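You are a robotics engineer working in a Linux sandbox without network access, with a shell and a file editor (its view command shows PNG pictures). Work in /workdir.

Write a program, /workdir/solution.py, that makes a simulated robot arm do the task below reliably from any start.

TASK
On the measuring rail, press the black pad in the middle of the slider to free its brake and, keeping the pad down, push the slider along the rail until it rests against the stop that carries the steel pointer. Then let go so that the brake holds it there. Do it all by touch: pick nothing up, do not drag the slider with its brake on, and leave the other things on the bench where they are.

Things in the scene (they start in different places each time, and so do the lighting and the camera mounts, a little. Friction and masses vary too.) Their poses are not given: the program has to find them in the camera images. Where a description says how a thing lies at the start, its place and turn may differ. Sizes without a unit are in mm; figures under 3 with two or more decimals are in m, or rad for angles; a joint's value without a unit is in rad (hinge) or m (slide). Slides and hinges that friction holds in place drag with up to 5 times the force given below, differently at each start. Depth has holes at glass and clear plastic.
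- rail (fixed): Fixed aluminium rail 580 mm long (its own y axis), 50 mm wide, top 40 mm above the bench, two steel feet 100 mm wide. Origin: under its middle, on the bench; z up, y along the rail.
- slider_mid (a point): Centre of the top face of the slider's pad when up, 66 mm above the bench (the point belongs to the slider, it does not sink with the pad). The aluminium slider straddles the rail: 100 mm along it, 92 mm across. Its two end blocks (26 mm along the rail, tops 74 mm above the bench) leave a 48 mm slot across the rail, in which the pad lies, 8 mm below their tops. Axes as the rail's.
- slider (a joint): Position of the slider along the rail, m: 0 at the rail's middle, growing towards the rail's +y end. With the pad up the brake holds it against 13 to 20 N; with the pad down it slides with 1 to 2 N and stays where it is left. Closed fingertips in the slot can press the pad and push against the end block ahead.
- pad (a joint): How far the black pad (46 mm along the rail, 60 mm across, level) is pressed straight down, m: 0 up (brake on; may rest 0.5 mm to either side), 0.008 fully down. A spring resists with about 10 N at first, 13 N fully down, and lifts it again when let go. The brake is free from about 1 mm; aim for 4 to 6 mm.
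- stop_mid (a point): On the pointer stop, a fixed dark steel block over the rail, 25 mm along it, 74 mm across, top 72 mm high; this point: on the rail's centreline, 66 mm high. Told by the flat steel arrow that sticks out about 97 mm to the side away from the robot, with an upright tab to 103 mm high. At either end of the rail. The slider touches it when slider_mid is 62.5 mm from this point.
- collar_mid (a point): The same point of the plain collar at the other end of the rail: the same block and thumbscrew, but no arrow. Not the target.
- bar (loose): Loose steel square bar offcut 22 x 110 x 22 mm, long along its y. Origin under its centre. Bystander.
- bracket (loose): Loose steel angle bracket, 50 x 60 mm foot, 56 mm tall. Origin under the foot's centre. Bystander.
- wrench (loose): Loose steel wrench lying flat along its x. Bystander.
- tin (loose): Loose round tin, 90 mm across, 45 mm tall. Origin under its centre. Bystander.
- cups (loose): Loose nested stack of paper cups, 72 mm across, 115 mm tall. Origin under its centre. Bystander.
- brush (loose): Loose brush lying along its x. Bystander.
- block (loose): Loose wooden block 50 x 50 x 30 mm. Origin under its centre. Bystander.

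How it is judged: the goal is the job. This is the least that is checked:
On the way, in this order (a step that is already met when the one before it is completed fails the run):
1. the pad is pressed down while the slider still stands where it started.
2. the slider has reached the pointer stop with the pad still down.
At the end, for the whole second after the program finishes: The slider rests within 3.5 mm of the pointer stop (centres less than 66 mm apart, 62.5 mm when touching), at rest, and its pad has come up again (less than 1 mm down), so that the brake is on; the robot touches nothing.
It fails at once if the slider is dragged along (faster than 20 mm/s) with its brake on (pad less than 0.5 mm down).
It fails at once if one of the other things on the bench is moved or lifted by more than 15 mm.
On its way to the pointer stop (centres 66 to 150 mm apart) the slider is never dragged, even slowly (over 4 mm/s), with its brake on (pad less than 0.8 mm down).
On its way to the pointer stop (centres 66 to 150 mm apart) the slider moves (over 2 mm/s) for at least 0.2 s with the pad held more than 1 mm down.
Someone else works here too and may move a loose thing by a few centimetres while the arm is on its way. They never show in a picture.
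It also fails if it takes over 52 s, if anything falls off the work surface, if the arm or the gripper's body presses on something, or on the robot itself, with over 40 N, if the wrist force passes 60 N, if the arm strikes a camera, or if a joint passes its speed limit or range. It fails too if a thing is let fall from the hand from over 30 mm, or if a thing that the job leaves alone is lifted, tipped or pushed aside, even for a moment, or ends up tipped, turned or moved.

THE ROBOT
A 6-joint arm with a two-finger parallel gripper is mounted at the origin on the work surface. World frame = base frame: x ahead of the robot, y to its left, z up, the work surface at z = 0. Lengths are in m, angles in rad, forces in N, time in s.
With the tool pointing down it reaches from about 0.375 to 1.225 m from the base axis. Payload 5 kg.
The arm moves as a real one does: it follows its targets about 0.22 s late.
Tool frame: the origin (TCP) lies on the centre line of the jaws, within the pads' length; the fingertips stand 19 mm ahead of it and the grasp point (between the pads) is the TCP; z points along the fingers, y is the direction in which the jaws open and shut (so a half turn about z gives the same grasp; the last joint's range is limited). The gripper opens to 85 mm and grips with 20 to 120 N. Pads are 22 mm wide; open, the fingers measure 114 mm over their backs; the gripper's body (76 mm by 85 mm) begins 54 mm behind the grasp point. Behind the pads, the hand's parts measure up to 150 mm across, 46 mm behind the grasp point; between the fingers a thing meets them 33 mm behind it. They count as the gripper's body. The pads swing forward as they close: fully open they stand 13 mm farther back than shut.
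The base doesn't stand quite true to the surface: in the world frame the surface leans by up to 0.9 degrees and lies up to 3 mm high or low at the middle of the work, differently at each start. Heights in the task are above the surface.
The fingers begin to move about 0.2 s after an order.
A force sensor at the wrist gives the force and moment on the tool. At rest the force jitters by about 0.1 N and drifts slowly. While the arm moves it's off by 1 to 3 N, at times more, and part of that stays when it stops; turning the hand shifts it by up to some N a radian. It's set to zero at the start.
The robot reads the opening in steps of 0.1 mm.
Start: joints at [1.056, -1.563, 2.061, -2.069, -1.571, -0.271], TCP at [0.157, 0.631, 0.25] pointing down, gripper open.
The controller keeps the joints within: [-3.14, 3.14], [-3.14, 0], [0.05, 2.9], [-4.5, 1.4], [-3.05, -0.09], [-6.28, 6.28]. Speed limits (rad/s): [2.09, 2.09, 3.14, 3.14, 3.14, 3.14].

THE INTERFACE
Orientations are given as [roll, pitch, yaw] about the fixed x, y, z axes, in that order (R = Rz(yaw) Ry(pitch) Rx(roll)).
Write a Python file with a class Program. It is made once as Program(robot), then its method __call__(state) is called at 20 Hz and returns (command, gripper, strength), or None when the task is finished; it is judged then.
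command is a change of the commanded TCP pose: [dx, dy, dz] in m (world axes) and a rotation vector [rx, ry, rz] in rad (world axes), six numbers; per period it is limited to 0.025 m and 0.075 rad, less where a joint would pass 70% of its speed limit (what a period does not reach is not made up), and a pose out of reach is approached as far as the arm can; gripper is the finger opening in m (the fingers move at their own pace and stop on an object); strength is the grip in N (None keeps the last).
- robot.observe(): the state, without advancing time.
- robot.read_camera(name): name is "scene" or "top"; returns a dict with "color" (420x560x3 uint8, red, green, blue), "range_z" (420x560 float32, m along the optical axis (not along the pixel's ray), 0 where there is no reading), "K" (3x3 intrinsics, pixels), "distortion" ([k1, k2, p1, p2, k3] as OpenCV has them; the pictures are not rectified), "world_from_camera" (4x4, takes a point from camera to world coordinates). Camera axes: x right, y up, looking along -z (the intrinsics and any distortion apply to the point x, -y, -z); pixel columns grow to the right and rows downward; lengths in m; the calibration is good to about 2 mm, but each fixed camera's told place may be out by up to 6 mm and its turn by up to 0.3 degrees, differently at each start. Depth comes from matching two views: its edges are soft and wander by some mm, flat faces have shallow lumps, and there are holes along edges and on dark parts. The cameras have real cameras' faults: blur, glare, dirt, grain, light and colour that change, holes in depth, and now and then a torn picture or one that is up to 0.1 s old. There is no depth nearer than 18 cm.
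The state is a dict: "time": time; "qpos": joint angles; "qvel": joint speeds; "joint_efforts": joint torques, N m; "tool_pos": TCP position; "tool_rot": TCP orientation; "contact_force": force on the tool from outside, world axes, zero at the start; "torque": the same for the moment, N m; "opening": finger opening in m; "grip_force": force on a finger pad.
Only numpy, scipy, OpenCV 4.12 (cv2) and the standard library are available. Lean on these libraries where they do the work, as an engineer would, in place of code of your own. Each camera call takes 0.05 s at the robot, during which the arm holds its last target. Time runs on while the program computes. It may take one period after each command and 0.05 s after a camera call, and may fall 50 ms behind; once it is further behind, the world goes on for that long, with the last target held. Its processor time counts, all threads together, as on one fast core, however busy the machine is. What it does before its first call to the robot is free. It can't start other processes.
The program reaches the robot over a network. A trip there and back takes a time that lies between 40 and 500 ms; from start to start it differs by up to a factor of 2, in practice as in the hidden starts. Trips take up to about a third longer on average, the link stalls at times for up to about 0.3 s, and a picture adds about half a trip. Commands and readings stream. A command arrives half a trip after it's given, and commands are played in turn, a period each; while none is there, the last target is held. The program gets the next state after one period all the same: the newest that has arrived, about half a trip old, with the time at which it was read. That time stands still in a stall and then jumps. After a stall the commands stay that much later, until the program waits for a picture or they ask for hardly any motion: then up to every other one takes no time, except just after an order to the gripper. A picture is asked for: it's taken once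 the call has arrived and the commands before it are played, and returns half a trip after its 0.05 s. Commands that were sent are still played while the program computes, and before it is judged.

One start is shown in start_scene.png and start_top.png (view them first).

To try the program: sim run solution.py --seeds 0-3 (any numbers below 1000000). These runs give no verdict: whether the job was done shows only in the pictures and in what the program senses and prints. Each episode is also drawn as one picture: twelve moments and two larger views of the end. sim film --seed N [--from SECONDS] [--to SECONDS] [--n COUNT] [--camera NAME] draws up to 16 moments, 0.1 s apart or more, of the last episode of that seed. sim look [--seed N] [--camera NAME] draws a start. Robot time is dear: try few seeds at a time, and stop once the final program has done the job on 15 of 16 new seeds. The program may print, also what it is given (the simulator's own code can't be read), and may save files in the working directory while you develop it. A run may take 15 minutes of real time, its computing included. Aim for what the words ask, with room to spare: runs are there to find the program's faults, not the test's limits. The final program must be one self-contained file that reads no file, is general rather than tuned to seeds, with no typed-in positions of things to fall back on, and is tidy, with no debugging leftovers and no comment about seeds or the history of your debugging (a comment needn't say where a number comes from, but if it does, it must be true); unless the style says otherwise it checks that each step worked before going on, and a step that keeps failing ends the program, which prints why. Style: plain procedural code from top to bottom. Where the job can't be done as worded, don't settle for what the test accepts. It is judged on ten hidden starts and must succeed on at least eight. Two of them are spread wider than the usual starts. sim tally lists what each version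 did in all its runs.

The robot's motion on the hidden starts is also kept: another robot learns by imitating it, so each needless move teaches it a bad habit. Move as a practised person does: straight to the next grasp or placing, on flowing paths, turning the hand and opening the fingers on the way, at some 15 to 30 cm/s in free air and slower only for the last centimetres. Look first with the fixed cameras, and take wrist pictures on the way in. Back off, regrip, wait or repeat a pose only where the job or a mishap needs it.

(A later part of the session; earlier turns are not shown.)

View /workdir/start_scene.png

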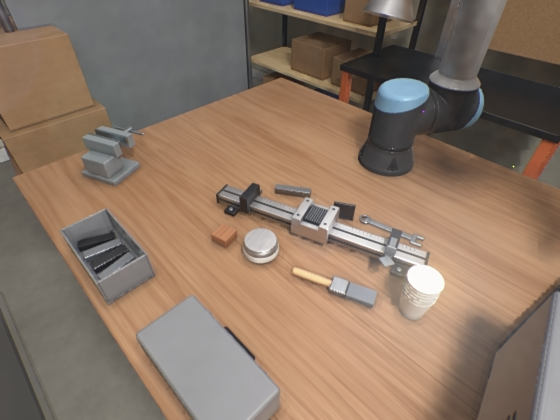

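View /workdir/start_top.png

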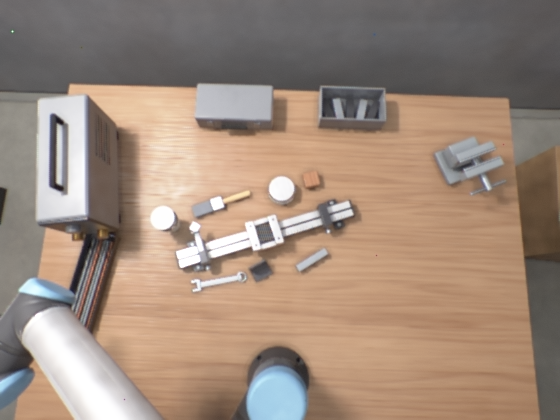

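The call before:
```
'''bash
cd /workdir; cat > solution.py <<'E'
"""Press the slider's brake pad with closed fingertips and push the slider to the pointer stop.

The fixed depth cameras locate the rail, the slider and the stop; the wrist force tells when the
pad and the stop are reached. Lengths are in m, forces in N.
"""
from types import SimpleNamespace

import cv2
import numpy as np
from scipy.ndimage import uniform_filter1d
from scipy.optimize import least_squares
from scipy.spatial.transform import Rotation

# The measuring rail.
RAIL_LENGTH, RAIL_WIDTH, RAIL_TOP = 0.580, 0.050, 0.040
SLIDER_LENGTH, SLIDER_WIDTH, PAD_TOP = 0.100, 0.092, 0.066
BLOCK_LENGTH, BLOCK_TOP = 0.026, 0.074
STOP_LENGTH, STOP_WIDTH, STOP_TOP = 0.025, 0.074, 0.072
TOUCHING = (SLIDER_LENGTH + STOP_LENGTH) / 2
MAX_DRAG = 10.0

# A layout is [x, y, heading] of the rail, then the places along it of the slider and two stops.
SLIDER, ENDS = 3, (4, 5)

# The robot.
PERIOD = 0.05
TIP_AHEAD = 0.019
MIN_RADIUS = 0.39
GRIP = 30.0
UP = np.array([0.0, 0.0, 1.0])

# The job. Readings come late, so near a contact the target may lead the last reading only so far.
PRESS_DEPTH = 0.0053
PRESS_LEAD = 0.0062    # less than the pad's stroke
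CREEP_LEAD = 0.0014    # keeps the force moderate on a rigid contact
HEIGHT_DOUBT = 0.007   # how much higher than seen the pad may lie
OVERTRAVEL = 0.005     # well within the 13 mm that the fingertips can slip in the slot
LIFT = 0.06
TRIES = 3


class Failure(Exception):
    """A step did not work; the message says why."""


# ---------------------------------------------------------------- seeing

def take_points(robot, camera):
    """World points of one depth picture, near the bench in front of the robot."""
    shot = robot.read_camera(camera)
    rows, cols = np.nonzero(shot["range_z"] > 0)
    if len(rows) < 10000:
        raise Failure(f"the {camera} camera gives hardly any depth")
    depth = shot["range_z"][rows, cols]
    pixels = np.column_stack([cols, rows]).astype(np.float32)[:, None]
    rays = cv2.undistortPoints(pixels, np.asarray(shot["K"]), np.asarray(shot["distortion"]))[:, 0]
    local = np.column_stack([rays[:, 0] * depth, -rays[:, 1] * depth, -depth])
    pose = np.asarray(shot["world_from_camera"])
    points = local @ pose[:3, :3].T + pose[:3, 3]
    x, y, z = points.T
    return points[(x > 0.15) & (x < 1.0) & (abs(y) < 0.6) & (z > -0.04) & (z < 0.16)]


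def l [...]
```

```text
0 [([457.0, -13.0, 71.0], 73), ([457.0, -13.0, 71.0], 73), ([456.0, -12.0, 71.0], 73)]
1 [([553.0, 34.0, 64.0], 191), ([553.0, 34.0, 64.0], 191), ([553.0, 34.0, 64.0], 190)]
2 [([488.0, 1.0, 64.0], 147), ([488.0, 2.0, 64.0], 148), ([488.0, 1.0, 64.0], 147)]
3 [([551.0, 45.0, 67.0], 168), ([551.0, 45.0, 67.0], 168), ([551.0, 45.0, 67.0], 168)]
4 [([500.0, 22.0, 70.0], 163), ([500.0, 22.0, 71.0], 163), ([500.0, 22.0, 71.0], 163)]
5 [([495.0, 38.0, 67.0], 91), ([495.0, 37.0, 67.0], 91), ([495.0, 38.0, 67.0], 91)]
6 [([427.0, 95.0, 70.0], 104), ([426.0, 95.0, 70.0], 105), ([427.0, 95.0, 70.0], 104)]
7 [([547.0, 124.0, 68.0], 138), ([547.0, 124.0, 68.0], 137), ([547.0, 124.0, 68.0], 138)]
8 [([529.0, 99.0, 64.0], 162), ([530.0, 99.0, 64.0], 164), ([529.0, 99.0, 64.0], 163)]
9 [([583.0, 27.0, 62.0], 134), ([583.0, 27.0, 62.0], 134), ([583.0, 27.0, 62.0], 134)]
10 [([521.0, 79.0, 70.0], 137), ([521.0, 79.0, 70.0], 138), ([521.0, 79.0, 70.0], 138)]
11 [([473.0, -41.0, 64.0], 185), ([473.0, -41.0, 64.0], 185), ([473.0, -41.0, 64.0], 185)]
12 [([453.0, 95.0, 62.0], 100), ([453.0, 95.0, 62.0], 100), ([453.0, 95.0, 62.0], 99)]
13 [([589.0, 97.0, 68.0], 108), ([589.0, 96.0, 68.0], 108), ([589.0, 97.0, 68.0], 108)]
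14 [([478.0, 75.0, 65.0], 122), ([478.0, 74.0, 65.0], 123), ([478.0, 74.0, 66.0], 122)]
15 [([520.0, -31.0, 60.0], 81), ([520.0, -31.0, 60.0], 81), ([520.0, -31.0, 60.0], 81)]
seed 0: ran (22.03 s, 0.07 s of it while the program computed)
  peaks (forces smoothed over 0.04 s; joint_speed as a share of its limit): {'wrist_N': 37.35, 'joint_speed': 0.34}
  printed:
    Not done: the slider is seen short of the stop.
    Not done: the slider is seen short of the stop.
    Not done: the slider is seen short of the stop.
    Giving up: the slider was not brought to the stop in 3 tries.
seed 1: ran (21.66 s, 0.07 s of it while the program computed)
  peaks (forces smoothed over 0.04 s; joint_speed as a share of its limit): {'wrist_N': 30.68, 'joint_speed': 0.32}
  printed:
    Not done: the slider is seen short of the stop.
    Done: felt the stop and let go; the camera puts the gap at 3.1 mm.
seed 2: ran (26.47 s, 0.11 s of it while the program computed)
  peaks (forces smoothed over 0.04 s; joint_speed as a share of its limit): {'wrist_N': 31.88, 'joint_speed': 0.32}
  printed:
    Not done: the slider is seen short of the stop.
    Not done: the slider is seen short of the stop.
    Done: felt the stop and let go; the camera puts the gap at 3.3 mm.
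seed 3: ran (13.1 s, 0.05 s of it while the program computed)
  peaks (forces smoothed over 0.04 s; joint_speed as a share of its limit): {'wrist_N': 28.81, 'joint_speed': 0.28}
  printed:
    Done: felt the stop and let go; the camera puts the gap at 3.2 mm.
seed 0 drawn, picture: /workdir/pics/film_22_0.png
seed 1 drawn, picture: /workdir/pics/film_22_1.png
seed 2 drawn, picture: /workdir/pics/film_22_2.png
seed 3 drawn, picture: /workdir/pics/film_22_3.png
4 run
[456.5 -12.8  71.0] [ 0.1 -1.0 -0.0] 72.69325448195934
2.98 [-39.3 -13.8  63.8] [-121.7  -41.8  100.8] F [ 1.2 -2.1  1.0] 0.0
3.02 [-30.7 -10.8  57.2] [-111.3  -38.1   97.2] F [ 1.4 -2.7  2.9] 0.0
3.08 [-23.3  -8.1  50.5] [-96.8 -32.9  91.9] F [-2.2 -0.8  1.5] 0.0
3.13 [-17.1  -5.9  43.8] [-84.6 -28.5  86.8] F [-0.5 -2.4  0.2] 0.0
3.18 [-12.0  -4.2  37.2] [-72.8 -24.3  81.4] F [ 0.6 -2.3 -0.6] 0.0
3.23 [-8.1 -2.8 30.9] [-63.4 -21.1  76.5] F [ 1.8 -2.3  0.5] 0.0
3.28 [-5.3 -1.8 25.1] [-51.2 -16.8  69.5] F [ 0.9 -1.3 -0.1] 0.0
3.33 [-3.2 -1.1 19.9] [-41.7 -13.6  63.1] F [ 1.3 -1.5 -0.8] 0.0
3.38 [-1.9 -0.6 15.4] [-34.6 -11.1  57.8] F [ 1.3 -3.0 -0.6] 0.0
3.43 [-1.1 -0.3 11.6] [-26.0  -8.2  50.2] F [ 0.1 -2.2  1.4] 0.0
3.48 [-0.6 -0.2  8.7] [-19.8  -6.2  43.7] F [-0.9 -1.8 -0.6] 0.0
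3.52 [-0.3 -0.1  6.5] [-15.5  -4.8  38.5] F [ 0.4 -1.2 -1.1] 0.0
3.58 [-0.2 -0.1  5.1] [-10.7  -3.2  31.5] F [ 0.5 -2.1 -0.2] 0.0
3.63 [-0.1 -0.0  4.2] [-7.6 -2.3 26.1] F [ 0.3 -3.1 -1.9] 0.0
3.68 [-0.1 -0.0  3.3] [-5.3 -1.6 21.1] F [ 0.3 -2.1  0.0] 0.0
3.73 [-0.1 -0.0  2.4] [-3.6 -1.0 16.9] F [ 0.1 -2.2 -0.3] 0.0
3.78 [-0.0 -0.0  1.5] [-2.4 -0.7 13.3] F [ 0.5 -2.1  0.3] 0.0
3.83 [-0.0  0.0  0.8] [-1.6 -0.5 10.4] F [ 0.2 -1.8  0.0] 0.0
3.89 [-0.0  0.0  0.8] [-1.0 -0.3  7.9] F [-0.2 -2.0 -0.8] 0.0
3.93 [-0.0  0.0  0.3] [-0.7 -0.2  6.4] F [-0.6 -2.6 -0.9] 0.0
3.98 [ 0.0  0.0 -0.7] [-0.5 -0.2  5.3] F [-0.1 -2.4 -0.1] 0.0
4.03 [ 0.0  0.0 -1.7] [-0.3 -0.1  3.8] F [-0.6 -2.7  0.4] 0.0
4.08 [ 0.0  0.0 -2.7] [-0.2 -0.1  2.8] F [ 0.1 -2.2 -0.1] 0.0
4.13 [ 0.0  0.0 -3.7] [-0.2 -0.0  2.1] F [ 0.6 -2.2  0.1] 0.0
4.18 [ 0.1  0.0 -4.7] [-0.1 -0.0  1.4] F [ 0.2 -2.2 -0.0] 0.0
4.23 [ 0.1  0.0 -5.5] [-0.1  0.0  0.7] F [ 0.0 -2.1  0.2] 0.0
4.29 [ 0.1  0.0 -6.5] [-0.0  0.0 -0.3] F [-0.4 -2.4  0.0] 0.0
4.33 [ 0.1  0.0 -7.2] [-0.0  0.0 -1.0] F [-0.3 -2.5  0.1] 0.0
4.38 [ 0.1  0.0 -8.0] [-0.0  0.0 -1.8] F [-0.7 -2.5  0.0] 0.0
4.43 [ 0.1  0.0 -7.6] [ 0.0  0.0 -2.8] F [-1.5 -3.9  8.9] 0.0
4.48 [ 0.1  0.0 -7.6] [ 0.1  0.2 -3.5] F [-3.0 -6.3 10.3] -0.0
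4.53 [ 0.1  0.0 -7.6] [ 0.1  0.2 -4.4] F [-3.1 -6.1 10.4] -0.0
4.58 [ 1.0  0.0 -7.6] [ 0.1  0.2 -5.2] F [-2.8 -6.2 10.9] -0.0
4.63 [ 2.7  0.0 -7.6] [ 0.1  0.2 -6.0] F [-3.1 -6.1 11.2] -0.0
4.68 [ 5.3 -0.0 -7.6] [ 0.1  0.2 -6.5] F [-2.5 -6.9 11.8] -0.0
4.73 [ 8.8  0.0 -7.6] [ 0.1  0.2 -6.8] F [-2.8 -6.4 11.8] -0.0
4.78 [13.2 -0.0 -7.6] [ 0.2  0.2 -7.0] F [-3.9 -6.7 11.5] -0.0
4.83 [18.5  0.0 -7.6] [ 0.5  0.2 -7.1] F [-4.5 -6.4 11.7] -0.0
4.88 [24.6 -0.0 -7.6] [ 1.1  0.2 -7.2] F [-4.3 -6.4 11.7] -0.0
4.93 [31.6 -0.0 -7.6] [ 2.6  0.2 -7.3] F [-5.5 -5.8 12.0] -0.0
4.98 [38.7 -0.0 -7.6] [ 4.7  0.2 -7.3] F [-5.0 -5.7 12.1] -0.0
5.04 [45.0  0.0 -7.6] [ 8.0  0.2 -7.3] F [-4.6 -6.7 11.3] -0.0
5.08 [50.7 -0.0 -7.6] [11.1  0.2 -7.3] F [-5.0 -6.5 10.9] -0.0
5.13 [55.7  0.0 -7.6] [15.6  0.2 -7.3] F [-5.0 -8.1 10.4] -0.0
5.18 [60.1 -0.0 -7.6] [20.8  0.3 -7.3] F [-3.6 -7.1 11.1] -0.0
5.23 [63.9  0.0 -7.6] [26.7  0.3 -7.4] F [-3.8 -6.8 11.8] -0.0
5.28 [67.0 -0.0 -7.6] [31.7  0.3 -7.3] F [-3.7 -7.3 11.6] -0.0
5.33 [69.5  0.0 -7.6] [38.7  0.3 -7.4] F [-4.3 -7.2 11.4] -0.0
5.38 [71.4  0.0 -7.6] [44.4  0.3 -7.4] F [-4.8 -7.4 11.7] -0.0
5.43 [72.7  0.0 -7.6] [49.7  0.3 -7.4] F [-4.5 -7.3 11.7] -0.0
5.48 [73.7 -0.0 -7.6] [54.5  0.3 -7.4] F [-3.5 -7.5 12.1] -0.0
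5.53 [74.7 -0.0 -7.6] [58.1  0.3 -7.4] F [-3.8 -7.1 12.7] -0.0
5.58 [75.7  0.0 -7.6] [62.5  0.3 -7.3] F [-4.2 -7.1 12.5] -0.0
5.63 [76.7  0.0 -7.6] [65.5  0.3 -7.3] F [-4.6 -7.3 11.9] -0.0
5.67 [77.7 -0.0 -7.6] [67.7  0.3 -7.3] F [-4.1 -5.8 12.4] -0.0
5.73 [77.8  0.0 -7.6] [70.0  0.2 -7.3] F [-3.7 -5.6 12.8] -0.0
5.78 [77.8  0.0 -7.6] [71.7  0.2 -7.3] F [-3.5 -6.0 12.2] -0.0
5.83 [77.8  0.0 -7.6] [73.1  0.2 -7.3] F [-3.9 -5.8 11.6] -0.0
5.88 [77.8  0.0 -7.6] [74.4  0.2 -7.3] F [-4.4 -6.1 12.8] -0.0
5.93 [77.8  0.0 -7.6] [75.2  0.2 -7.4] F [-11.4  -3.0  12.1] -0.0
5.98 [77.8  0.0 -6.3] [75.9  0.2 -7.4] F [-11.0  -3.0  12.4] -0.0
6.04 [77.7  0.0 -3.8] [76.6  0.2 -7.4] F [-10.9  -2.8  12.2] -0.0
6.08 [77.7  0.0 -0.1] [76.9  0.2 -7.4] F [-10.2  -2.8  11.8] -0.0
6.13 [77.6  0.0  4.9] [77.1  0.3 -7.4] F [-10.5  -2.9  11.7] -0.0
6.19 [77.6  0.0 11.2] [77.2  0.2 -7.3] F [-9.8 -2.6 11.5] -0.0
6.23 [77.5  0.0 18.7] [77.3  0.2 -6.9] F [-10.8  -2.8  11.5] -0.0
6.28 [77.4  0.0 26.0] [77.4  0.2 -5.8] F [-10.0  -3.1  10.7] -0.0
6.33 [77.3  0.0 32.2] [77.4  0.2 -4.2] F [-8.6 -2.6 10.7] -0.0
6.38 [77.3  0.0 37.6] [77.5  0.1 -1.0] F [ 0.1 -2.4 -1.0] -0.0
6.43 [77.2  0.0 42.1] [77.6 -0.0  3.0] F [-0.2 -3.1 -1.3] 0.0
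6.48 [77.2  0.0 45.6] [77.6 -0.0  8.0] F [ 0.1 -3.3 -0.8] 0.0
6.53 [77.2  0.0 48.3] [77.6  0.0 12.8] F [ 0.8 -3.3 -0.5] 0.0
6.58 [77.1  0.0 50.3] [77.6  0.1 19.8] F [ 0.5 -3.2 -0.3] 0.0
6.63 [77.1  0.0 51.5] [77.6  0.2 25.8] F [-0.3 -2.5  0.0] 0.0
6.68 [77.1  0.0 52.4] [77.5  0.3 31.3] F [ 0.1 -0.7  1.0] 0.0
6.73 [75.9  0.0 52.2] [77.5  0.3 36.2] F [ 0.2 -2.6  0.7] 0.0
6.94 [73.9  0.0 50.7] [77.2  0.2 48.8] F [-0.5 -2.2  0.6] 0.0
7.00 [72.0 -0.0 47.5] [77.2  0.1 50.3] F [-0.6 -2.3  0.4] 0.0
7.05 [70.3  0.0 42.8] [77.2  0.1 51.1] F [ 0.2 -2.2  0.3] 0.0
7.10 [69.0 -0.0 36.6] [77.0  0.1 51.6] F [-0.3 -2.2  0.3] 0.0
7.15 [68.0 -0.0 29.4] [76.4  0.1 51.7] F [-0.4 -2.1  0.7] 0.0
7.20 [67.5 -0.0 23.3] [75.5  0.1 51.0] F [-0.3 -2.5  0.4] 0.0
7.25 [67.2 -0.0 18.0] [74.3  0.1 49.6] F [-0.6 -2.5 -0.0] 0.0
7.30 [67.1 -0.0 13.7] [73.0  0.2 47.0] F [-0.3 -2.3  0.6] 0.0
7.35 [67.0 -0.0 10.2] [71.7  0.3 43.3] F [-0.2 -1.4  1.6] 0.0
7.41 [67.0 -0.0  7.6] [70.3  0.2 37.6] F [-1.3 -2.7  0.8] 0.0
7.44 [67.0 -0.0  5.8] [69.6  0.2 34.0] F [-1.8 -2.9 -0.2] 0.0
7.50 [67.0 -0.0  4.7] [68.7  0.2 27.8] F [-0.6 -2.5  0.2] 0.0
7.55 [67.0  0.0  3.8] [68.2  0.2 22.9] F [-0.6 -1.4 -0.3] 0.0
7.60 [67.0 -0.0  2.9] [67.8  0.1 18.4] F [-0.7 -2.3 -0.9] 0.0
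7.65 [67.0 -0.0  2.0] [67.4  0.0 14.5] F [-0.0 -3.0 -0.5] 0.0
7.70 [67.0 -0.0  1.1] [67.3  0.0 11.5] F [-0.7 -2.4 -0.8] 0.0
7.75 [67.0 -0.0  0.8] [67.1 -0.1  9.0] F [-0.6 -2.9 -0.1] 0.0
7.80 [67.0 -0.0  0.8] [67.1 -0.1  7.1] F [-0.9 -1.9 -0.1] 0.0
7.85 [67.0 -0.0 -0.2] [67.0 -0.0  5.6] F [-0.4 -2.0  0.2] 0.0
7.89 [67.0 -0.0 -1.2] [67.0 -0.0  4.5] F [-0.6 -1.8  0.4] 0.0
7.95 [67.0 -0.0 -2.2] [67.0 -0.0  3.2] F [-0.5 -2.3  0.1] 0.0
8.00 [67.1 -0.0 -3.2] [67.0 -0.0  2.3] F [-0.3 -2.6  0.0] 0.0
8.05 [67.1 -0.0 -4.2] [67.0 -0.0  1.6] F [-0.7 -2.2 -0.3] 0.0
8.09 [67.1 -0.0 -5.1] [67.0  0.0  1.1] F [-0.6 -2.3  0.4] 0.0
8.15 [67.1 -0.0 -5.9] [67.0  0.0  0.3] F [-0.3 -2.6  0.2] 0.0
8.20 [67.1 -0.0 -6.7] [67.0  0.0 -0.5] F [-0.5 -2.5  0.2] 0.0
8.25 [67.1 -0.0 -7.6] [67.0  0.0 -1.4] F [ 0.1 -2.1  0.3] 0.0
8.30 [67.1 -0.0 -8.5] [67.0  0.0 -2.3] F [-0.1 -1.9  0.1] 0.0
8.34 [67.1 -0.0 -8.0] [67.1  0.1 -3.0] F [-4.1 -5.1 11.3] -0.0
8.40 [67.1 -0.0 -8.0] [67.1  0.2 -4.0] F [-4.2 -5.7 11.1] -0.0
8.43 [67.1 -0.0 -8.0] [67.1  0.2 -4.5] F [-4.2 -6.3 11.1] -0.0
8.50 [67.1 -0.0 -8.0] [67.1  0.2 -5.7] F [-4.8 -5.7 11.4] -0.0
8.55 [68.0 -0.0 -8.0] [67.1  0.2 -6.5] F [-4.6 -5.8 11.3] -0.0
8.59 [69.7 -0.0 -8.0] [67.1  0.2 -6.9] F [-4.8 -5.8 11.5] -0.0
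8.65 [71.8 -0.0 -8.0] [67.1  0.2 -7.3] F [-4.4 -5.9 11.6] -0.0
8.70 [72.8 -0.0 -8.0] [67.1  0.2 -7.4] F [-4.8 -5.9 12.0] -0.0
8.75 [73.8 -0.0 -8.0] [67.2  0.2 -7.5] F [-5.8 -5.9 12.0] -0.0
8.80 [74.8 -0.0 -8.0] [67.4  0.2 -7.6] F [-9.1 -5.3 12.2] -0.0
8.84 [75.8 -0.0 -8.0] [67.8  0.1 -7.8] F [-13.1  -4.5  11.9] -0.0
8.90 [76.8 -0.0 -8.0] [68.9  0.1 -7.8] F [-10.6  -3.5  12.0] -0.0
8.94 [77.8 -0.0 -8.0] [69.9  0.2 -7.8] F [-10.5  -3.5  12.0] -0.0
9.00 [77.8 -0.0 -8.0] [71.2  0.2 -7.8] F [-10.3  -2.9  12.5] -0.0
9.04 [77.8 -0.0 -8.0] [72.2  0.3 -7.7] F [-10.4  -2.9  12.6] -0.0
9.08 [77.8 -0.0 -8.0] [73.1  0.3 -7.7] F [-10.4  -3.2  12.5] -0.0
9.15 [77.8 -0.0 -8.0] [74.5  0.3 -7.8] F [-10.5  -2.2  12.3] -0.0
9.19 [77.8 -0.0 -8.0] [75.3  0.3 -7.7] F [-10.0  -2.4  12.1] -0.0
9.25 [77.8 -0.0 -8.0] [76.2  0.3 -7.7] F [-10.4  -2.4  12.3] -0.0
9.30 [78.0 -0.0 -8.0] [76.6  0.3 -7.7] F [-10.1  -2.4  12.1] -0.0
9.35 [78.3 -0.0 -8.0] [77.0  0.3 -7.7] F [-10.1  -2.1  12.0] -0.0
9.40 [78.5 -0.0 -8.0] [77.2  0.3 -7.7] F [-10.7  -2.2  12.2] -0.0
9.45 [78.7 -0.0 -8.0] [77.3  0.3 -7.7] F [-11.1  -2.2  12.1] -0.0
9.45 [78.7 -0.0 -8.0] [77.3  0.3 -7.7] F [-11.1  -2.2  12.1] -0.0
9.55 [78.9  0.0 -8.0] [77.5  0.3 -7.7] F [-10.4  -2.0  12.1] -0.0
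9.60 [79.1 -0.0 -8.0] [77.7  0.3 -7.7] F [-10.8  -1.9  12.6] -0.0
9.65 [79.2 -0.0 -8.0] [77.8  0.3 -7.7] F [-9.4 -2.2 12.2] -0.0
9.70 [79.4 -0.0 -8.0] [78.0  0.3 -7.7] F [-10.3  -2.2  12.3] -0.0
9.75 [79.6 -0.0 -8.0] [78.2  0.3 -7.7] F [-10.5  -2.4  12.2] -0.0
9.80 [79.7 -0.0 -8.0] [78.3  0.3 -7.7] F [-11.0  -2.2  12.1] -0.0
9.85 [79.8 -0.0 -8.0] [78.4  0.3 -7.7] F [-11.1  -2.1  12.5] -0.0
9.90 [80.0 -0.0 -8.0] [78.6  0.3 -7.7] F [-11.5  -2.3  11.9] -0.0
9.95 [80.2 -0.0 -8.0] [78.8  0.3 -7.7] F [-9.8 -2.3 12.1] -0.0
9.99 [80.3 -0.0 -8.0] [78.9  0.3 -7.7] F [-10.2  -2.5  12.0] -0.0
10.05 [80.5 -0.0 -8.0] [79.0  0.3 -7.7] F [-10.9  -2.4  12.1] -0.0
10.10 [80.6 -0.0 -8.0] [79.2  0.3 -7.7] F [-11.1  -2.3  12.3] -0.0
10.15 [80.7 -0.0 -8.0] [79.3  0.3 -7.7] F [-11.0  -2.0  11.7] -0.0
10.20 [80.9 -0.0 -8.0] [79.5  0.3 -7.7] F [-9.9 -2.4 12.0] -0.0
10.25 [81.0 -0.0 -8.0] [79.6  0.3 -7.7] F [-10.1  -2.7  12.4] -0.0
10.30 [81.2 -0.0 -8.0] [79.8  0.3 -7.7] F [-10.3  -2.2  12.4] -0.0
10.35 [81.3 -0.0 -8.0] [79.9  0.3 -7.7] F [-10.8  -2.2  12.1] -0.0
10.40 [81.5 -0.0 -8.0] [80.1  0.3 -7.7] F [-11.4  -2.3  12.2] -0.0
10.45 [81.7 -0.0 -8.0] [80.3  0.3 -7.7] F [-10.4  -2.3  11.8] -0.0
10.49 [81.8 -0.0 -8.0] [80.4  0.3 -7.7] F [-10.3  -2.2  11.8] -0.0
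10.55 [81.9 -0.0 -8.0] [80.5  0.3 -7.8] F [-10.2  -2.0  12.3] -0.0
10.60 [82.1 -0.0 -8.0] [80.7  0.3 -7.7] F [-10.8  -1.9  12.5] -0.0
10.65 [82.2 -0.0 -8.0] [80.8  0.3 -7.7] F [-11.1  -2.0  12.4] -0.0
10.70 [82.4 -0.0 -8.0] [81.0  0.3 -7.7] F [-11.5  -1.9  12.3] -0.0
10.75 [82.5 -0.0 -8.0] [81.1  0.3 -7.7] F [-9.7 -2.5 12.2] -0.0
10.78 [82.7 -0.0 -8.0] [81.3  0.3 -7.7] F [-11.1  -2.5  12.3] -0.0
10.85 [82.8 -0.0 -8.0] [81.4  0.3 -7.7] F [-10.3  -2.4  12.1] -0.0
10.89 [82.9  0.0 -8.0] [81.5  0.3 -7.7] F [-10.3  -2.2  12.6] -0.0
10.95 [83.1 -0.0 -8.0] [81.7  0.3 -7.7] F [-11.2  -2.2  12.3] -0.0
11.00 [83.3 -0.0 -8.0] [81.9  0.3 -7.7] F [-11.5  -1.9  11.9] -0.0
11.04 [83.4 -0.0 -8.0] [82.0  0.3 -7.7] F [-11.4  -2.2  12.2] -0.0
11.10 [83.6 -0.0 -8.0] [82.2  0.3 -7.7] F [-9.5 -2.4 12.0] -0.0
11.15 [83.7 -0.0 -8.0] [82.3  0.3 -7.7] F [-10.3  -2.4  11.9] -0.0
11.18 [83.8 -0.0 -8.0] [82.4  0.3 -7.7] F [-9.9 -2.4 11.7] -0.0
11.26 [84.0  0.0 -8.0] [82.6  0.3 -7.8] F [-11.2  -2.5  12.2] -0.0
11.30 [84.2 -0.0 -8.0] [82.8  0.3 -7.7] F [-11.2  -2.4  12.2] -0.0
11.35 [84.3 -0.0 -8.0] [82.9  0.3 -7.7] F [-10.9  -2.3  11.8] -0.0
11.40 [84.4 -0.0 -8.0] [83.0  0.3 -7.7] F [-9.6 -2.5 12.1] -0.0
11.45 [84.6 -0.0 -8.0] [83.2  0.3 -7.7] F [-9.9 -2.6 11.8] -0.0
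11.50 [84.7 -0.0 -8.0] [83.3  0.3 -7.7] F [-10.5  -2.3  11.6] -0.0
11.55 [84.9 -0.0 -8.0] [83.5  0.3 -7.7] F [-11.2  -2.1  12.2] -0.0
11.60 [85.0 -0.0 -8.0] [83.6  0.3 -7.7] F [-11.3  -2.5  12.1] -0.0
11.65 [85.2 -0.0 -8.0] [83.8  0.3 -7.7] F [-11.7  -2.2  12.3] -0.0
11.70 [85.3 -0.0 -8.0] [83.9  0.3 -7.7] F [-9.6 -2.5 11.9] -0.0
11.74 [85.5 -0.0 -8.0] [84.1  0.3 -7.7] F [-9.4 -2.2 11.9] -0.0
11.80 [85.6 -0.0 -8.0] [84.2  0.3 -7.7] F [-10.7  -2.1  12.3] -0.0
11.84 [85.8 -0.0 -8.0] [84.4  0.3 -7.7] F [-10.2  -2.4  12.2] -0.0
11.90 [85.9 -0.0 -8.0] [84.5  0.3 -7.7] F [-11.1  -2.1  12.0] -0.0
11.95 [86.1 -0.0 -8.0] [84.7  0.3 -7.7] F [-11.2  -1.8  11.7] -0.0
11.99 [86.2 -0.0 -8.0] [84.8  0.3 -7.7] F [-11.5  -2.1  12.2] -0.0
12.05 [86.4 -0.0 -8.0] [85.0  0.3 -7.7] F [-9.9 -2.4 11.8] -0.0
12.10 [86.5 -0.0 -8.0] [85.1  0.3 -7.7] F [-10.2  -2.3  11.9] -0.0
12.15 [86.7 -0.0 -8.0] [85.3  0.3 -7.7] F [-10.8  -2.0  12.1] -0.0
12.18 [86.8 -0.0 -8.0] [85.4  0.3 -7.7] F [-10.3  -2.1  12.2] -0.0
12.25 [87.0 -0.0 -8.0] [85.6  0.3 -7.7] F [-11.6  -2.0  12.0] -0.0
12.30 [87.1 -0.0 -8.0] [85.7  0.3 -7.7] F [-10.3  -2.4  11.7] -0.0
12.35 [87.3 -0.0 -8.0] [85.9  0.3 -7.7] F [-10.0  -2.1  11.8] -0.0
12.39 [87.4 -0.0 -8.0] [86.0  0.3 -7.7] F [-10.1  -2.4  12.0] -0.0
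12.44 [87.5 -0.0 -8.0] [86.1  0.3 -7.7] F [-10.7  -2.5  12.3] -0.0
12.50 [87.7 -0.0 -8.0] [86.3  0.3 -7.8] F [-11.2  -2.1  12.3] -0.0
12.55 [87.9 -0.0 -8.0] [86.5  0.3 -7.8] F [-11.5  -2.2  12.3] -0.0
12.60 [88.0 -0.0 -8.0] [86.6  0.3 -7.7] F [-10.6  -1.8  12.0] -0.0
12.64 [88.1 -0.0 -8.0] [86.7  0.3 -7.8] F [-11.2  -2.1  12.1] -0.0
12.70 [88.3 -0.0 -8.0] [86.9  0.3 -7.8] F [-10.0  -2.2  12.1] -0.0
12.75 [88.5 -0.0 -8.0] [87.1  0.3 -7.7] F [-10.4  -2.5  12.4] -0.0
12.80 [88.6 -0.0 -8.0] [87.2  0.3 -7.8] F [-11.7  -2.3  12.3] -0.0
12.85 [88.7 -0.0 -8.0] [87.3  0.3 -7.7] F [-14.1  -2.5  14.5] -0.0
12.90 [88.7 -0.0 -8.0] [87.3  0.3 -7.8] F [-16.6  -2.9  16.7] -0.0
12.95 [88.8 -0.0 -8.0] [87.4  0.3 -7.8] F [-18.9  -3.4  18.7] -0.0
13.00 [87.9  0.0 -6.7] [87.4  0.3 -7.8] F [-21.4  -3.5  20.8] -0.0
13.05 [87.9  0.0 -4.2] [87.4  0.3 -7.8] F [-23.8  -4.0  22.9] -0.0
13.10 [87.8  0.0 -0.5] [87.5  0.3 -7.8] F [-26.0  -4.1  24.4] -0.0
13.15 [87.8  0.0  4.5] [87.5  0.3 -7.9] F [-27.4  -4.2  25.9] -0.0
13.19 [87.7  0.0 10.8] [87.5  0.3 -7.8] F [-28.3  -4.3  26.2] -0.0
13.25 [87.6  0.0 18.3] [87.4  0.2 -7.7] F [-20.5   1.3  10.1] -0.0
13.30 [87.5  0.0 25.6] [87.3  0.1 -7.1] F [-15.3   2.7   4.4] -0.0
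13.35 [87.4  0.0 31.9] [87.3  0.0 -5.6] F [-14.2   2.8   5.5] -0.0
13.40 [87.4  0.0 37.2] [87.2  0.1 -3.2] F [-13.2   2.4   5.0] -0.0
13.45 [87.3  0.0 41.7] [87.2 -0.3  0.0] F [-6.2 -2.0 -4.2] 0.0
13.50 [87.3  0.0 45.3] [87.3 -0.4  4.5] F [-0.7 -2.8 -1.1] 0.0
13.55 [87.3  0.0 48.0] [87.6 -0.1 10.3] F [-1.1 -2.4 -0.2] 0.0
13.60 [87.2  0.0 49.9] [87.7  0.1 16.4] F [-0.6 -2.4 -1.3] 0.0
13.65 [87.2  0.0 51.1] [87.7  0.2 22.5] F [-0.4 -3.0 -0.3] 0.0
13.70 [87.2  0.0 52.0] [87.6  0.2 28.2] F [-0.2 -2.2  0.0] 0.0
13.75 [86.0  0.0 51.9] [87.6  0.3 33.4] F [-0.8 -2.6  0.7] 0.0
13.99 [83.5 -0.0 51.4] [87.4  0.2 48.7] F [-0.4 -2.8  1.2] 0.0
14.04 [80.2  0.0 49.7] [87.3  0.1 50.0] F [-0.8 -2.3  0.2] 0.0
14.09 [76.6  0.0 46.3] [87.3  0.1 50.8] F [-0.4 -2.6  0.3] 0.0
14.13 [73.4 -0.0 40.9] [87.2  0.1 51.2] F [-0.3 -2.2 -0.0] 0.0
14.19 [70.7  0.0 33.9] [86.6  0.1 51.5] F [ 0.1 -2.4  0.1] 0.0
14.24 [69.2 -0.0 27.3] [85.4  0.1 51.4] F [ 0.1 -2.4  0.2] 0.0
14.29 [68.3 -0.0 21.5] [83.6  0.2 50.7] F [-0.3 -2.1  0.9] 0.0
14.35 [67.8 -0.0 16.6] [80.8  0.2 48.5] F [-0.1 -2.1  0.8] 0.0
14.38 [67.5 -0.0 12.5] [79.0  0.2 46.5] F [ 0.8 -2.0  0.9] 0.0
14.44 [67.4 -0.0  9.3] [76.0  0.3 41.7] F [-0.9 -2.2 -0.8] 0.0
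14.49 [67.3 -0.0  7.0] [73.7  0.2 36.7] F [-1.1 -2.2  0.7] 0.0
14.54 [67.3 -0.0  5.4] [71.8  0.2 31.4] F [-0.2 -2.0  0.1] 0.0
14.59 [67.3 -0.0  4.5] [70.4  0.2 26.2] F [-0.9 -1.8 -0.3] 0.0
14.65 [67.3  0.0  3.6] [69.3  0.2 20.7] F [ 0.1 -2.6  0.1] 0.0
14.69 [67.3 -0.0  2.7] [68.6  0.1 17.1] F [-0.4 -2.3 -0.3] 0.0
14.74 [67.3 -0.0  1.8] [68.1  0.0 13.6] F [-0.0 -2.5 -0.5] 0.0
14.80 [67.3 -0.0  0.9] [67.7 -0.0 10.3] F [-0.3 -2.4  0.2] 0.0
14.83 [67.3 -0.0  0.8] [67.6 -0.0  8.8] F [-0.5 -3.0 -0.7] 0.0
14.89 [67.3 -0.0  0.5] [67.4 -0.0  6.7] F [ 0.2 -2.6 -0.3] 0.0
14.93 [67.3 -0.0 -0.5] [67.4 -0.0  5.6] F [-0.1 -2.3 -0.2] 0.0
14.99 [67.3 -0.0 -1.5] [67.3 -0.0  4.1] F [-0.3 -2.4 -0.0] 0.0
15.04 [67.3 -0.0 -2.5] [67.3 -0.0  3.0] F [-0.3 -2.7 -0.2] 0.0
15.09 [67.3 -0.0 -3.5] [67.3 -0.0  2.2] F [-0.7 -2.6  0.2] 0.0
15.14 [67.3 -0.0 -4.5] [67.3 -0.0  1.6] F [-0.6 -2.8  0.1] 0.0
15.19 [67.4 -0.0 -5.3] [67.3  0.0  0.9] F [-0.6 -1.9  0.4] 0.0
15.25 [67.4 -0.0 -6.2] [67.3  0.0 -0.0] F [-0.6 -2.1  0.3] 0.0
15.29 [67.4 -0.0 -7.0] [67.3  0.0 -0.8] F [-0.8 -2.4  0.0] 0.0
15.34 [67.4 -0.0 -7.9] [67.3  0.0 -1.7] F [-0.2 -2.6 -0.2] 0.0
15.38 [67.4 -0.0 -8.6] [67.3  0.0 -2.4] F [ 0.1 -2.3  0.1] 0.0
15.44 [67.4 -0.0 -8.2] [67.4  0.2 -3.3] F [-4.4 -5.0 10.8] -0.0
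15.50 [67.4 -0.0 -8.2] [67.4  0.2 -4.3] F [-4.2 -5.2 11.1] -0.0
15.54 [67.4 -0.0 -8.2] [67.4  0.2 -5.0] F [-4.4 -5.6 11.2] -0.0
15.59 [68.3 -0.0 -8.2] [67.4  0.2 -5.9] F [-4.4 -5.5 11.6] -0.0
15.64 [70.0 -0.0 -8.2] [67.4  0.2 -6.6] F [-4.4 -5.0 11.5] -0.0
15.69 [72.0 -0.0 -8.2] [67.4  0.2 -7.1] F [-4.7 -5.3 11.5] -0.0
15.73 [73.0 -0.0 -8.2] [67.4  0.2 -7.4] F [-5.1 -5.1 12.1] -0.0
15.79 [74.0 -0.0 -8.2] [67.5  0.2 -7.6] F [-5.9 -5.1 12.0] -0.0
15.84 [75.0 -0.0 -8.2] [67.7  0.2 -7.8] F [-9.4 -4.9 12.1] -0.0
15.89 [76.0 -0.0 -8.2] [68.1  0.1 -8.0] F [-12.2  -3.2  12.1] -0.0
15.94 [77.0 -0.0 -8.2] [69.1  0.2 -8.0] F [-11.4  -3.1  12.0] -0.0
15.99 [77.8 -0.0 -8.2] [70.3  0.2 -8.0] F [-11.1  -3.2  12.5] -0.0
16.04 [77.8 -0.0 -8.2] [71.5  0.3 -7.9] F [-10.3  -2.4  12.4] -0.0
16.09 [77.8 -0.0 -8.2] [72.5  0.3 -7.9] F [-11.0  -2.1  12.4] -0.0
16.14 [77.8 -0.0 -8.2] [73.6  0.3 -8.0] F [-10.8  -2.1  12.1] -0.0
16.19 [77.8 -0.0 -8.2] [74.7  0.3 -7.9] F [-10.6  -2.0  12.0] -0.0
16.23 [77.8 -0.0 -8.2] [75.4  0.3 -7.9] F [-10.5  -2.2  11.8] -0.0
16.29 [77.8 -0.0 -8.2] [76.3  0.3 -7.9] F [-10.1  -2.3  12.3] -0.0
16.34 [78.0 -0.0 -8.2] [76.7  0.3 -7.9] F [-9.8 -2.2 12.1] -0.0
16.39 [78.3 -0.0 -8.2] [77.0  0.3 -7.9] F [-10.6  -2.5  12.5] -0.0
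16.40 [78.5 -0.0 -8.2] [77.1  0.4 -7.9] F [-10.2  -2.7  12.2] -0.0
16.49 [78.7 -0.0 -8.2] [77.3  0.3 -7.9] F [-9.9 -2.3 12.2] -0.0
16.52 [78.8 -0.0 -8.2] [77.4  0.3 -7.9] F [-11.3  -2.3  12.4] -0.0
16.59 [78.9 -0.0 -8.2] [77.5  0.3 -7.9] F [-10.9  -2.3  12.0] -0.0
16.64 [79.0 -0.0 -8.2] [77.6  0.3 -7.9] F [-11.0  -2.3  12.4] -0.0
16.69 [79.2 -0.0 -8.2] [77.8  0.3 -7.9] F [-11.2  -2.5  12.2] -0.0
16.74 [79.3 -0.0 -8.2] [77.9  0.4 -7.9] F [-10.3  -2.3  12.2] -0.0
16.79 [79.5 -0.0 -8.2] [78.1  0.3 -7.9] F [-10.1  -2.4  11.9] -0.0
16.84 [79.7 -0.0 -8.2] [78.3  0.3 -7.9] F [-10.4  -2.0  12.0] -0.0
16.89 [79.8 -0.0 -8.2] [78.4  0.3 -7.9] F [-10.1  -1.9  12.0] -0.0
16.93 [80.0 -0.0 -8.2] [78.6  0.3 -7.9] F [-9.8 -2.0 12.2] -0.0
16.98 [80.2 -0.0 -8.2] [78.7  0.3 -7.9] F [-10.5  -2.0  12.5] -0.0
17.04 [80.3 -0.0 -8.2] [78.9  0.3 -7.9] F [-10.1  -2.5  12.5] -0.0
17.09 [80.5 -0.0 -8.2] [79.1  0.3 -7.9] F [-9.9 -2.2 12.5] -0.0
17.14 [80.7 -0.0 -8.2] [79.3  0.3 -7.9] F [-10.8  -2.1  12.4] -0.0
17.18 [80.8 -0.0 -8.2] [79.4  0.3 -7.9] F [-10.5  -2.3  12.2] -0.0
17.23 [80.9 -0.0 -8.2] [79.5  0.3 -7.9] F [-9.7 -2.2 12.1] -0.0
17.29 [81.1 -0.0 -8.2] [79.7  0.3 -7.9] F [-10.1  -2.3  12.2] -0.0
17.34 [81.3 -0.0 -8.2] [79.9  0.3 -7.9] F [-9.9 -2.2 12.1] -0.0
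17.39 [81.5 -0.0 -8.2] [80.1  0.3 -7.9] F [-10.4  -2.0  12.3] -0.0
17.43 [81.6 -0.0 -8.2] [80.2  0.3 -7.9] F [-10.5  -2.2  12.0] -0.0
17.49 [81.8 -0.0 -8.2] [80.4  0.3 -7.9] F [-11.2  -2.2  12.1] -0.0
17.54 [81.9 -0.0 -8.2] [80.5  0.3 -7.9] F [-10.0  -2.1  12.0] -0.0
17.59 [82.1 -0.0 -8.2] [80.7  0.3 -7.9] F [-10.4  -2.2  12.0] -0.0
17.64 [82.2 -0.0 -8.2] [80.8  0.3 -7.9] F [-11.0  -2.0  12.1] -0.0
17.68 [82.4 -0.0 -8.2] [81.0  0.3 -7.9] F [-11.3  -2.6  12.2] -0.0
17.74 [82.6 -0.0 -8.2] [81.2  0.3 -7.9] F [-9.7 -2.6 12.0] -0.0
17.79 [82.7 -0.0 -8.2] [81.3  0.3 -7.9] F [-10.3  -2.4  12.1] -0.0
17.84 [82.9 -0.0 -8.2] [81.5  0.3 -7.9] F [-11.3  -2.3  12.3] -0.0
17.89 [83.1 -0.0 -8.2] [81.7  0.3 -7.9] F [-11.9  -2.3  12.2] -0.0
17.94 [83.2 -0.0 -8.2] [81.8  0.3 -7.9] F [-10.0  -2.4  12.1] -0.0
17.99 [83.4 -0.0 -8.2] [82.0  0.3 -7.9] F [-10.6  -2.3  12.3] -0.0
18.04 [83.5 -0.0 -8.2] [82.1  0.3 -7.9] F [-11.1  -2.3  12.3] -0.0
18.09 [83.7 -0.0 -8.2] [82.3  0.3 -7.9] F [-11.4  -2.4  12.3] -0.0
18.13 [83.8 -0.0 -8.2] [82.4  0.3 -7.9] F [-10.9  -2.3  12.2] -0.0
18.19 [84.0 -0.0 -8.2] [82.6  0.3 -8.0] F [-10.3  -2.5  12.3] -0.0
18.24 [84.2 -0.0 -8.2] [82.8  0.3 -7.9] F [-10.8  -2.4  12.0] -0.0
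18.29 [84.3 -0.0 -8.2] [82.9  0.3 -7.9] F [-11.5  -2.0  12.1] -0.0
18.34 [84.5 -0.0 -8.2] [83.1  0.3 -7.9] F [-9.7 -2.3 12.1] -0.0
18.38 [84.6 -0.0 -8.2] [83.2  0.3 -7.9] F [-10.7  -2.2  12.3] -0.0
18.38 [84.6 -0.0 -8.2] [83.2  0.3 -7.9] F [-10.7  -2.2  12.3] -0.0
18.49 [84.9 -0.0 -8.2] [83.6  0.3 -7.9] F [-11.4  -2.1  12.2] -0.0
18.54 [85.1 -0.0 -8.2] [83.7  0.3 -7.9] F [-9.9 -2.4 12.3] -0.0
18.59 [85.3 -0.0 -8.2] [83.9  0.3 -7.9] F [-10.4  -2.5  12.6] -0.0
18.63 [85.4 -0.0 -8.2] [84.0  0.3 -7.9] F [-9.9 -2.3 11.8] -0.0
18.69 [85.6 -0.0 -8.2] [84.2  0.3 -7.9] F [-10.4  -2.3  12.2] -0.0
18.74 [85.7 -0.0 -8.2] [84.3  0.3 -7.9] F [-10.6  -2.3  12.6] -0.0
18.79 [85.9 -0.0 -8.2] [84.5  0.3 -7.9] F [-11.3  -2.0  12.3] -0.0
18.84 [86.0 -0.0 -8.2] [84.6  0.3 -7.9] F [-10.2  -2.6  11.8] -0.0
18.89 [86.2 -0.0 -8.2] [84.8  0.3 -7.9] F [-10.8  -2.0  12.4] -0.0
18.94 [86.4 -0.0 -8.2] [85.0  0.3 -7.9] F [-11.0  -2.1  12.5] -0.0
18.99 [86.5 -0.0 -8.2] [85.1  0.3 -7.9] F [-11.1  -2.1  12.0] -0.0
19.04 [86.7 -0.0 -8.2] [85.3  0.3 -7.9] F [-9.7 -2.5 12.0] -0.0
19.08 [86.8 -0.0 -8.2] [85.4  0.3 -8.0] F [-9.8 -2.4 11.9] -0.0
19.14 [87.0 -0.0 -8.2] [85.6  0.3 -7.9] F [-10.8  -2.5  12.3] -0.0
19.18 [87.2 -0.0 -8.2] [85.8  0.3 -7.9] F [-10.9  -2.4  12.6] -0.0
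19.24 [87.3 -0.0 -8.2] [85.9  0.3 -7.9] F [-10.0  -2.6  12.2] -0.0
19.27 [87.4 -0.0 -8.2] [86.0  0.3 -7.9] F [-11.6  -2.4  12.3] -0.0
19.34 [87.7 -0.0 -8.2] [86.3  0.3 -7.9] F [-10.6  -2.2  11.9] -0.0
19.39 [87.8 -0.0 -8.2] [86.4  0.3 -7.9] F [-11.3  -2.2  12.2] -0.0
19.43 [87.9 -0.0 -8.2] [86.5  0.3 -8.0] F [-11.4  -2.3  12.4] -0.0
19.49 [88.1 -0.0 -8.2] [86.7  0.3 -7.9] F [-9.7 -2.1 12.1] -0.0
19.54 [88.3 -0.0 -8.2] [86.9  0.3 -8.0] F [-10.3  -2.2  12.4] -0.0
19.58 [88.4 -0.0 -8.2] [87.0  0.3 -7.9] F [-10.8  -2.0  12.1] -0.0
19.64 [88.6 -0.0 -8.2] [87.2  0.3 -7.9] F [-12.3  -2.2  12.6] -0.0
19.69 [88.7 -0.0 -8.2] [87.3  0.3 -8.0] F [-14.4  -2.5  15.0] -0.0
19.74 [88.7 -0.0 -8.2] [87.3  0.3 -8.0] F [-17.1  -3.3  17.6] -0.0
19.78 [87.8 -0.0 -6.9] [87.3  0.3 -8.0] F [-19.6  -3.1  19.5] -0.0
19.83 [87.8 -0.0 -4.4] [87.4  0.3 -8.0] F [-22.1  -3.8  21.6] -0.0
19.90 [87.8 -0.0 -0.7] [87.5  0.3 -8.0] F [-25.4  -4.5  24.3] -0.0
19.93 [87.7 -0.0  4.3] [87.5  0.3 -8.0] F [-26.8  -4.5  25.2] -0.0
19.98 [87.6 -0.0 10.6] [87.5  0.3 -8.0] F [-25.7  -3.6  23.3] -0.0
20.04 [87.5 -0.0 18.1] [87.3  0.2 -7.7] F [-16.3   1.8   5.8] -0.0
20.10 [87.4 -0.0 25.4] [87.2  0.1 -6.4] F [-14.0   2.2   6.0] -0.0
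20.14 [87.4 -0.0 31.6] [87.2  0.1 -4.7] F [-12.7   1.8   6.1] -0.0
20.19 [87.3 -0.0 37.0] [87.2  0.1 -1.8] F [-6.4 -0.5 -6.0] -0.0
20.24 [87.3 -0.0 41.5] [87.2 -0.3  1.9] F [-3.9 -3.1 -4.5] 0.0
20.28 [87.2 -0.0 45.0] [87.4 -0.3  6.2] F [ 0.4 -2.2  0.1] 0.0
20.34 [87.2 -0.0 47.8] [87.6 -0.0 13.1] F [ 0.1 -2.0 -0.5] 0.0
20.39 [87.2 -0.0 49.7] [87.6  0.1 19.2] F [-0.8 -2.1  0.4] 0.0
20.44 [87.1 -0.0 50.9] [87.6  0.2 25.2] F [-1.3 -2.2  0.9] 0.0
20.49 [87.1 -0.0 51.8] [87.6  0.2 30.7] F [-0.3 -3.4  0.1] 0.0
20.54 [87.1 -0.0 51.8] [87.5  0.3 35.6] F [-0.4 -2.3  0.9] 0.0
```

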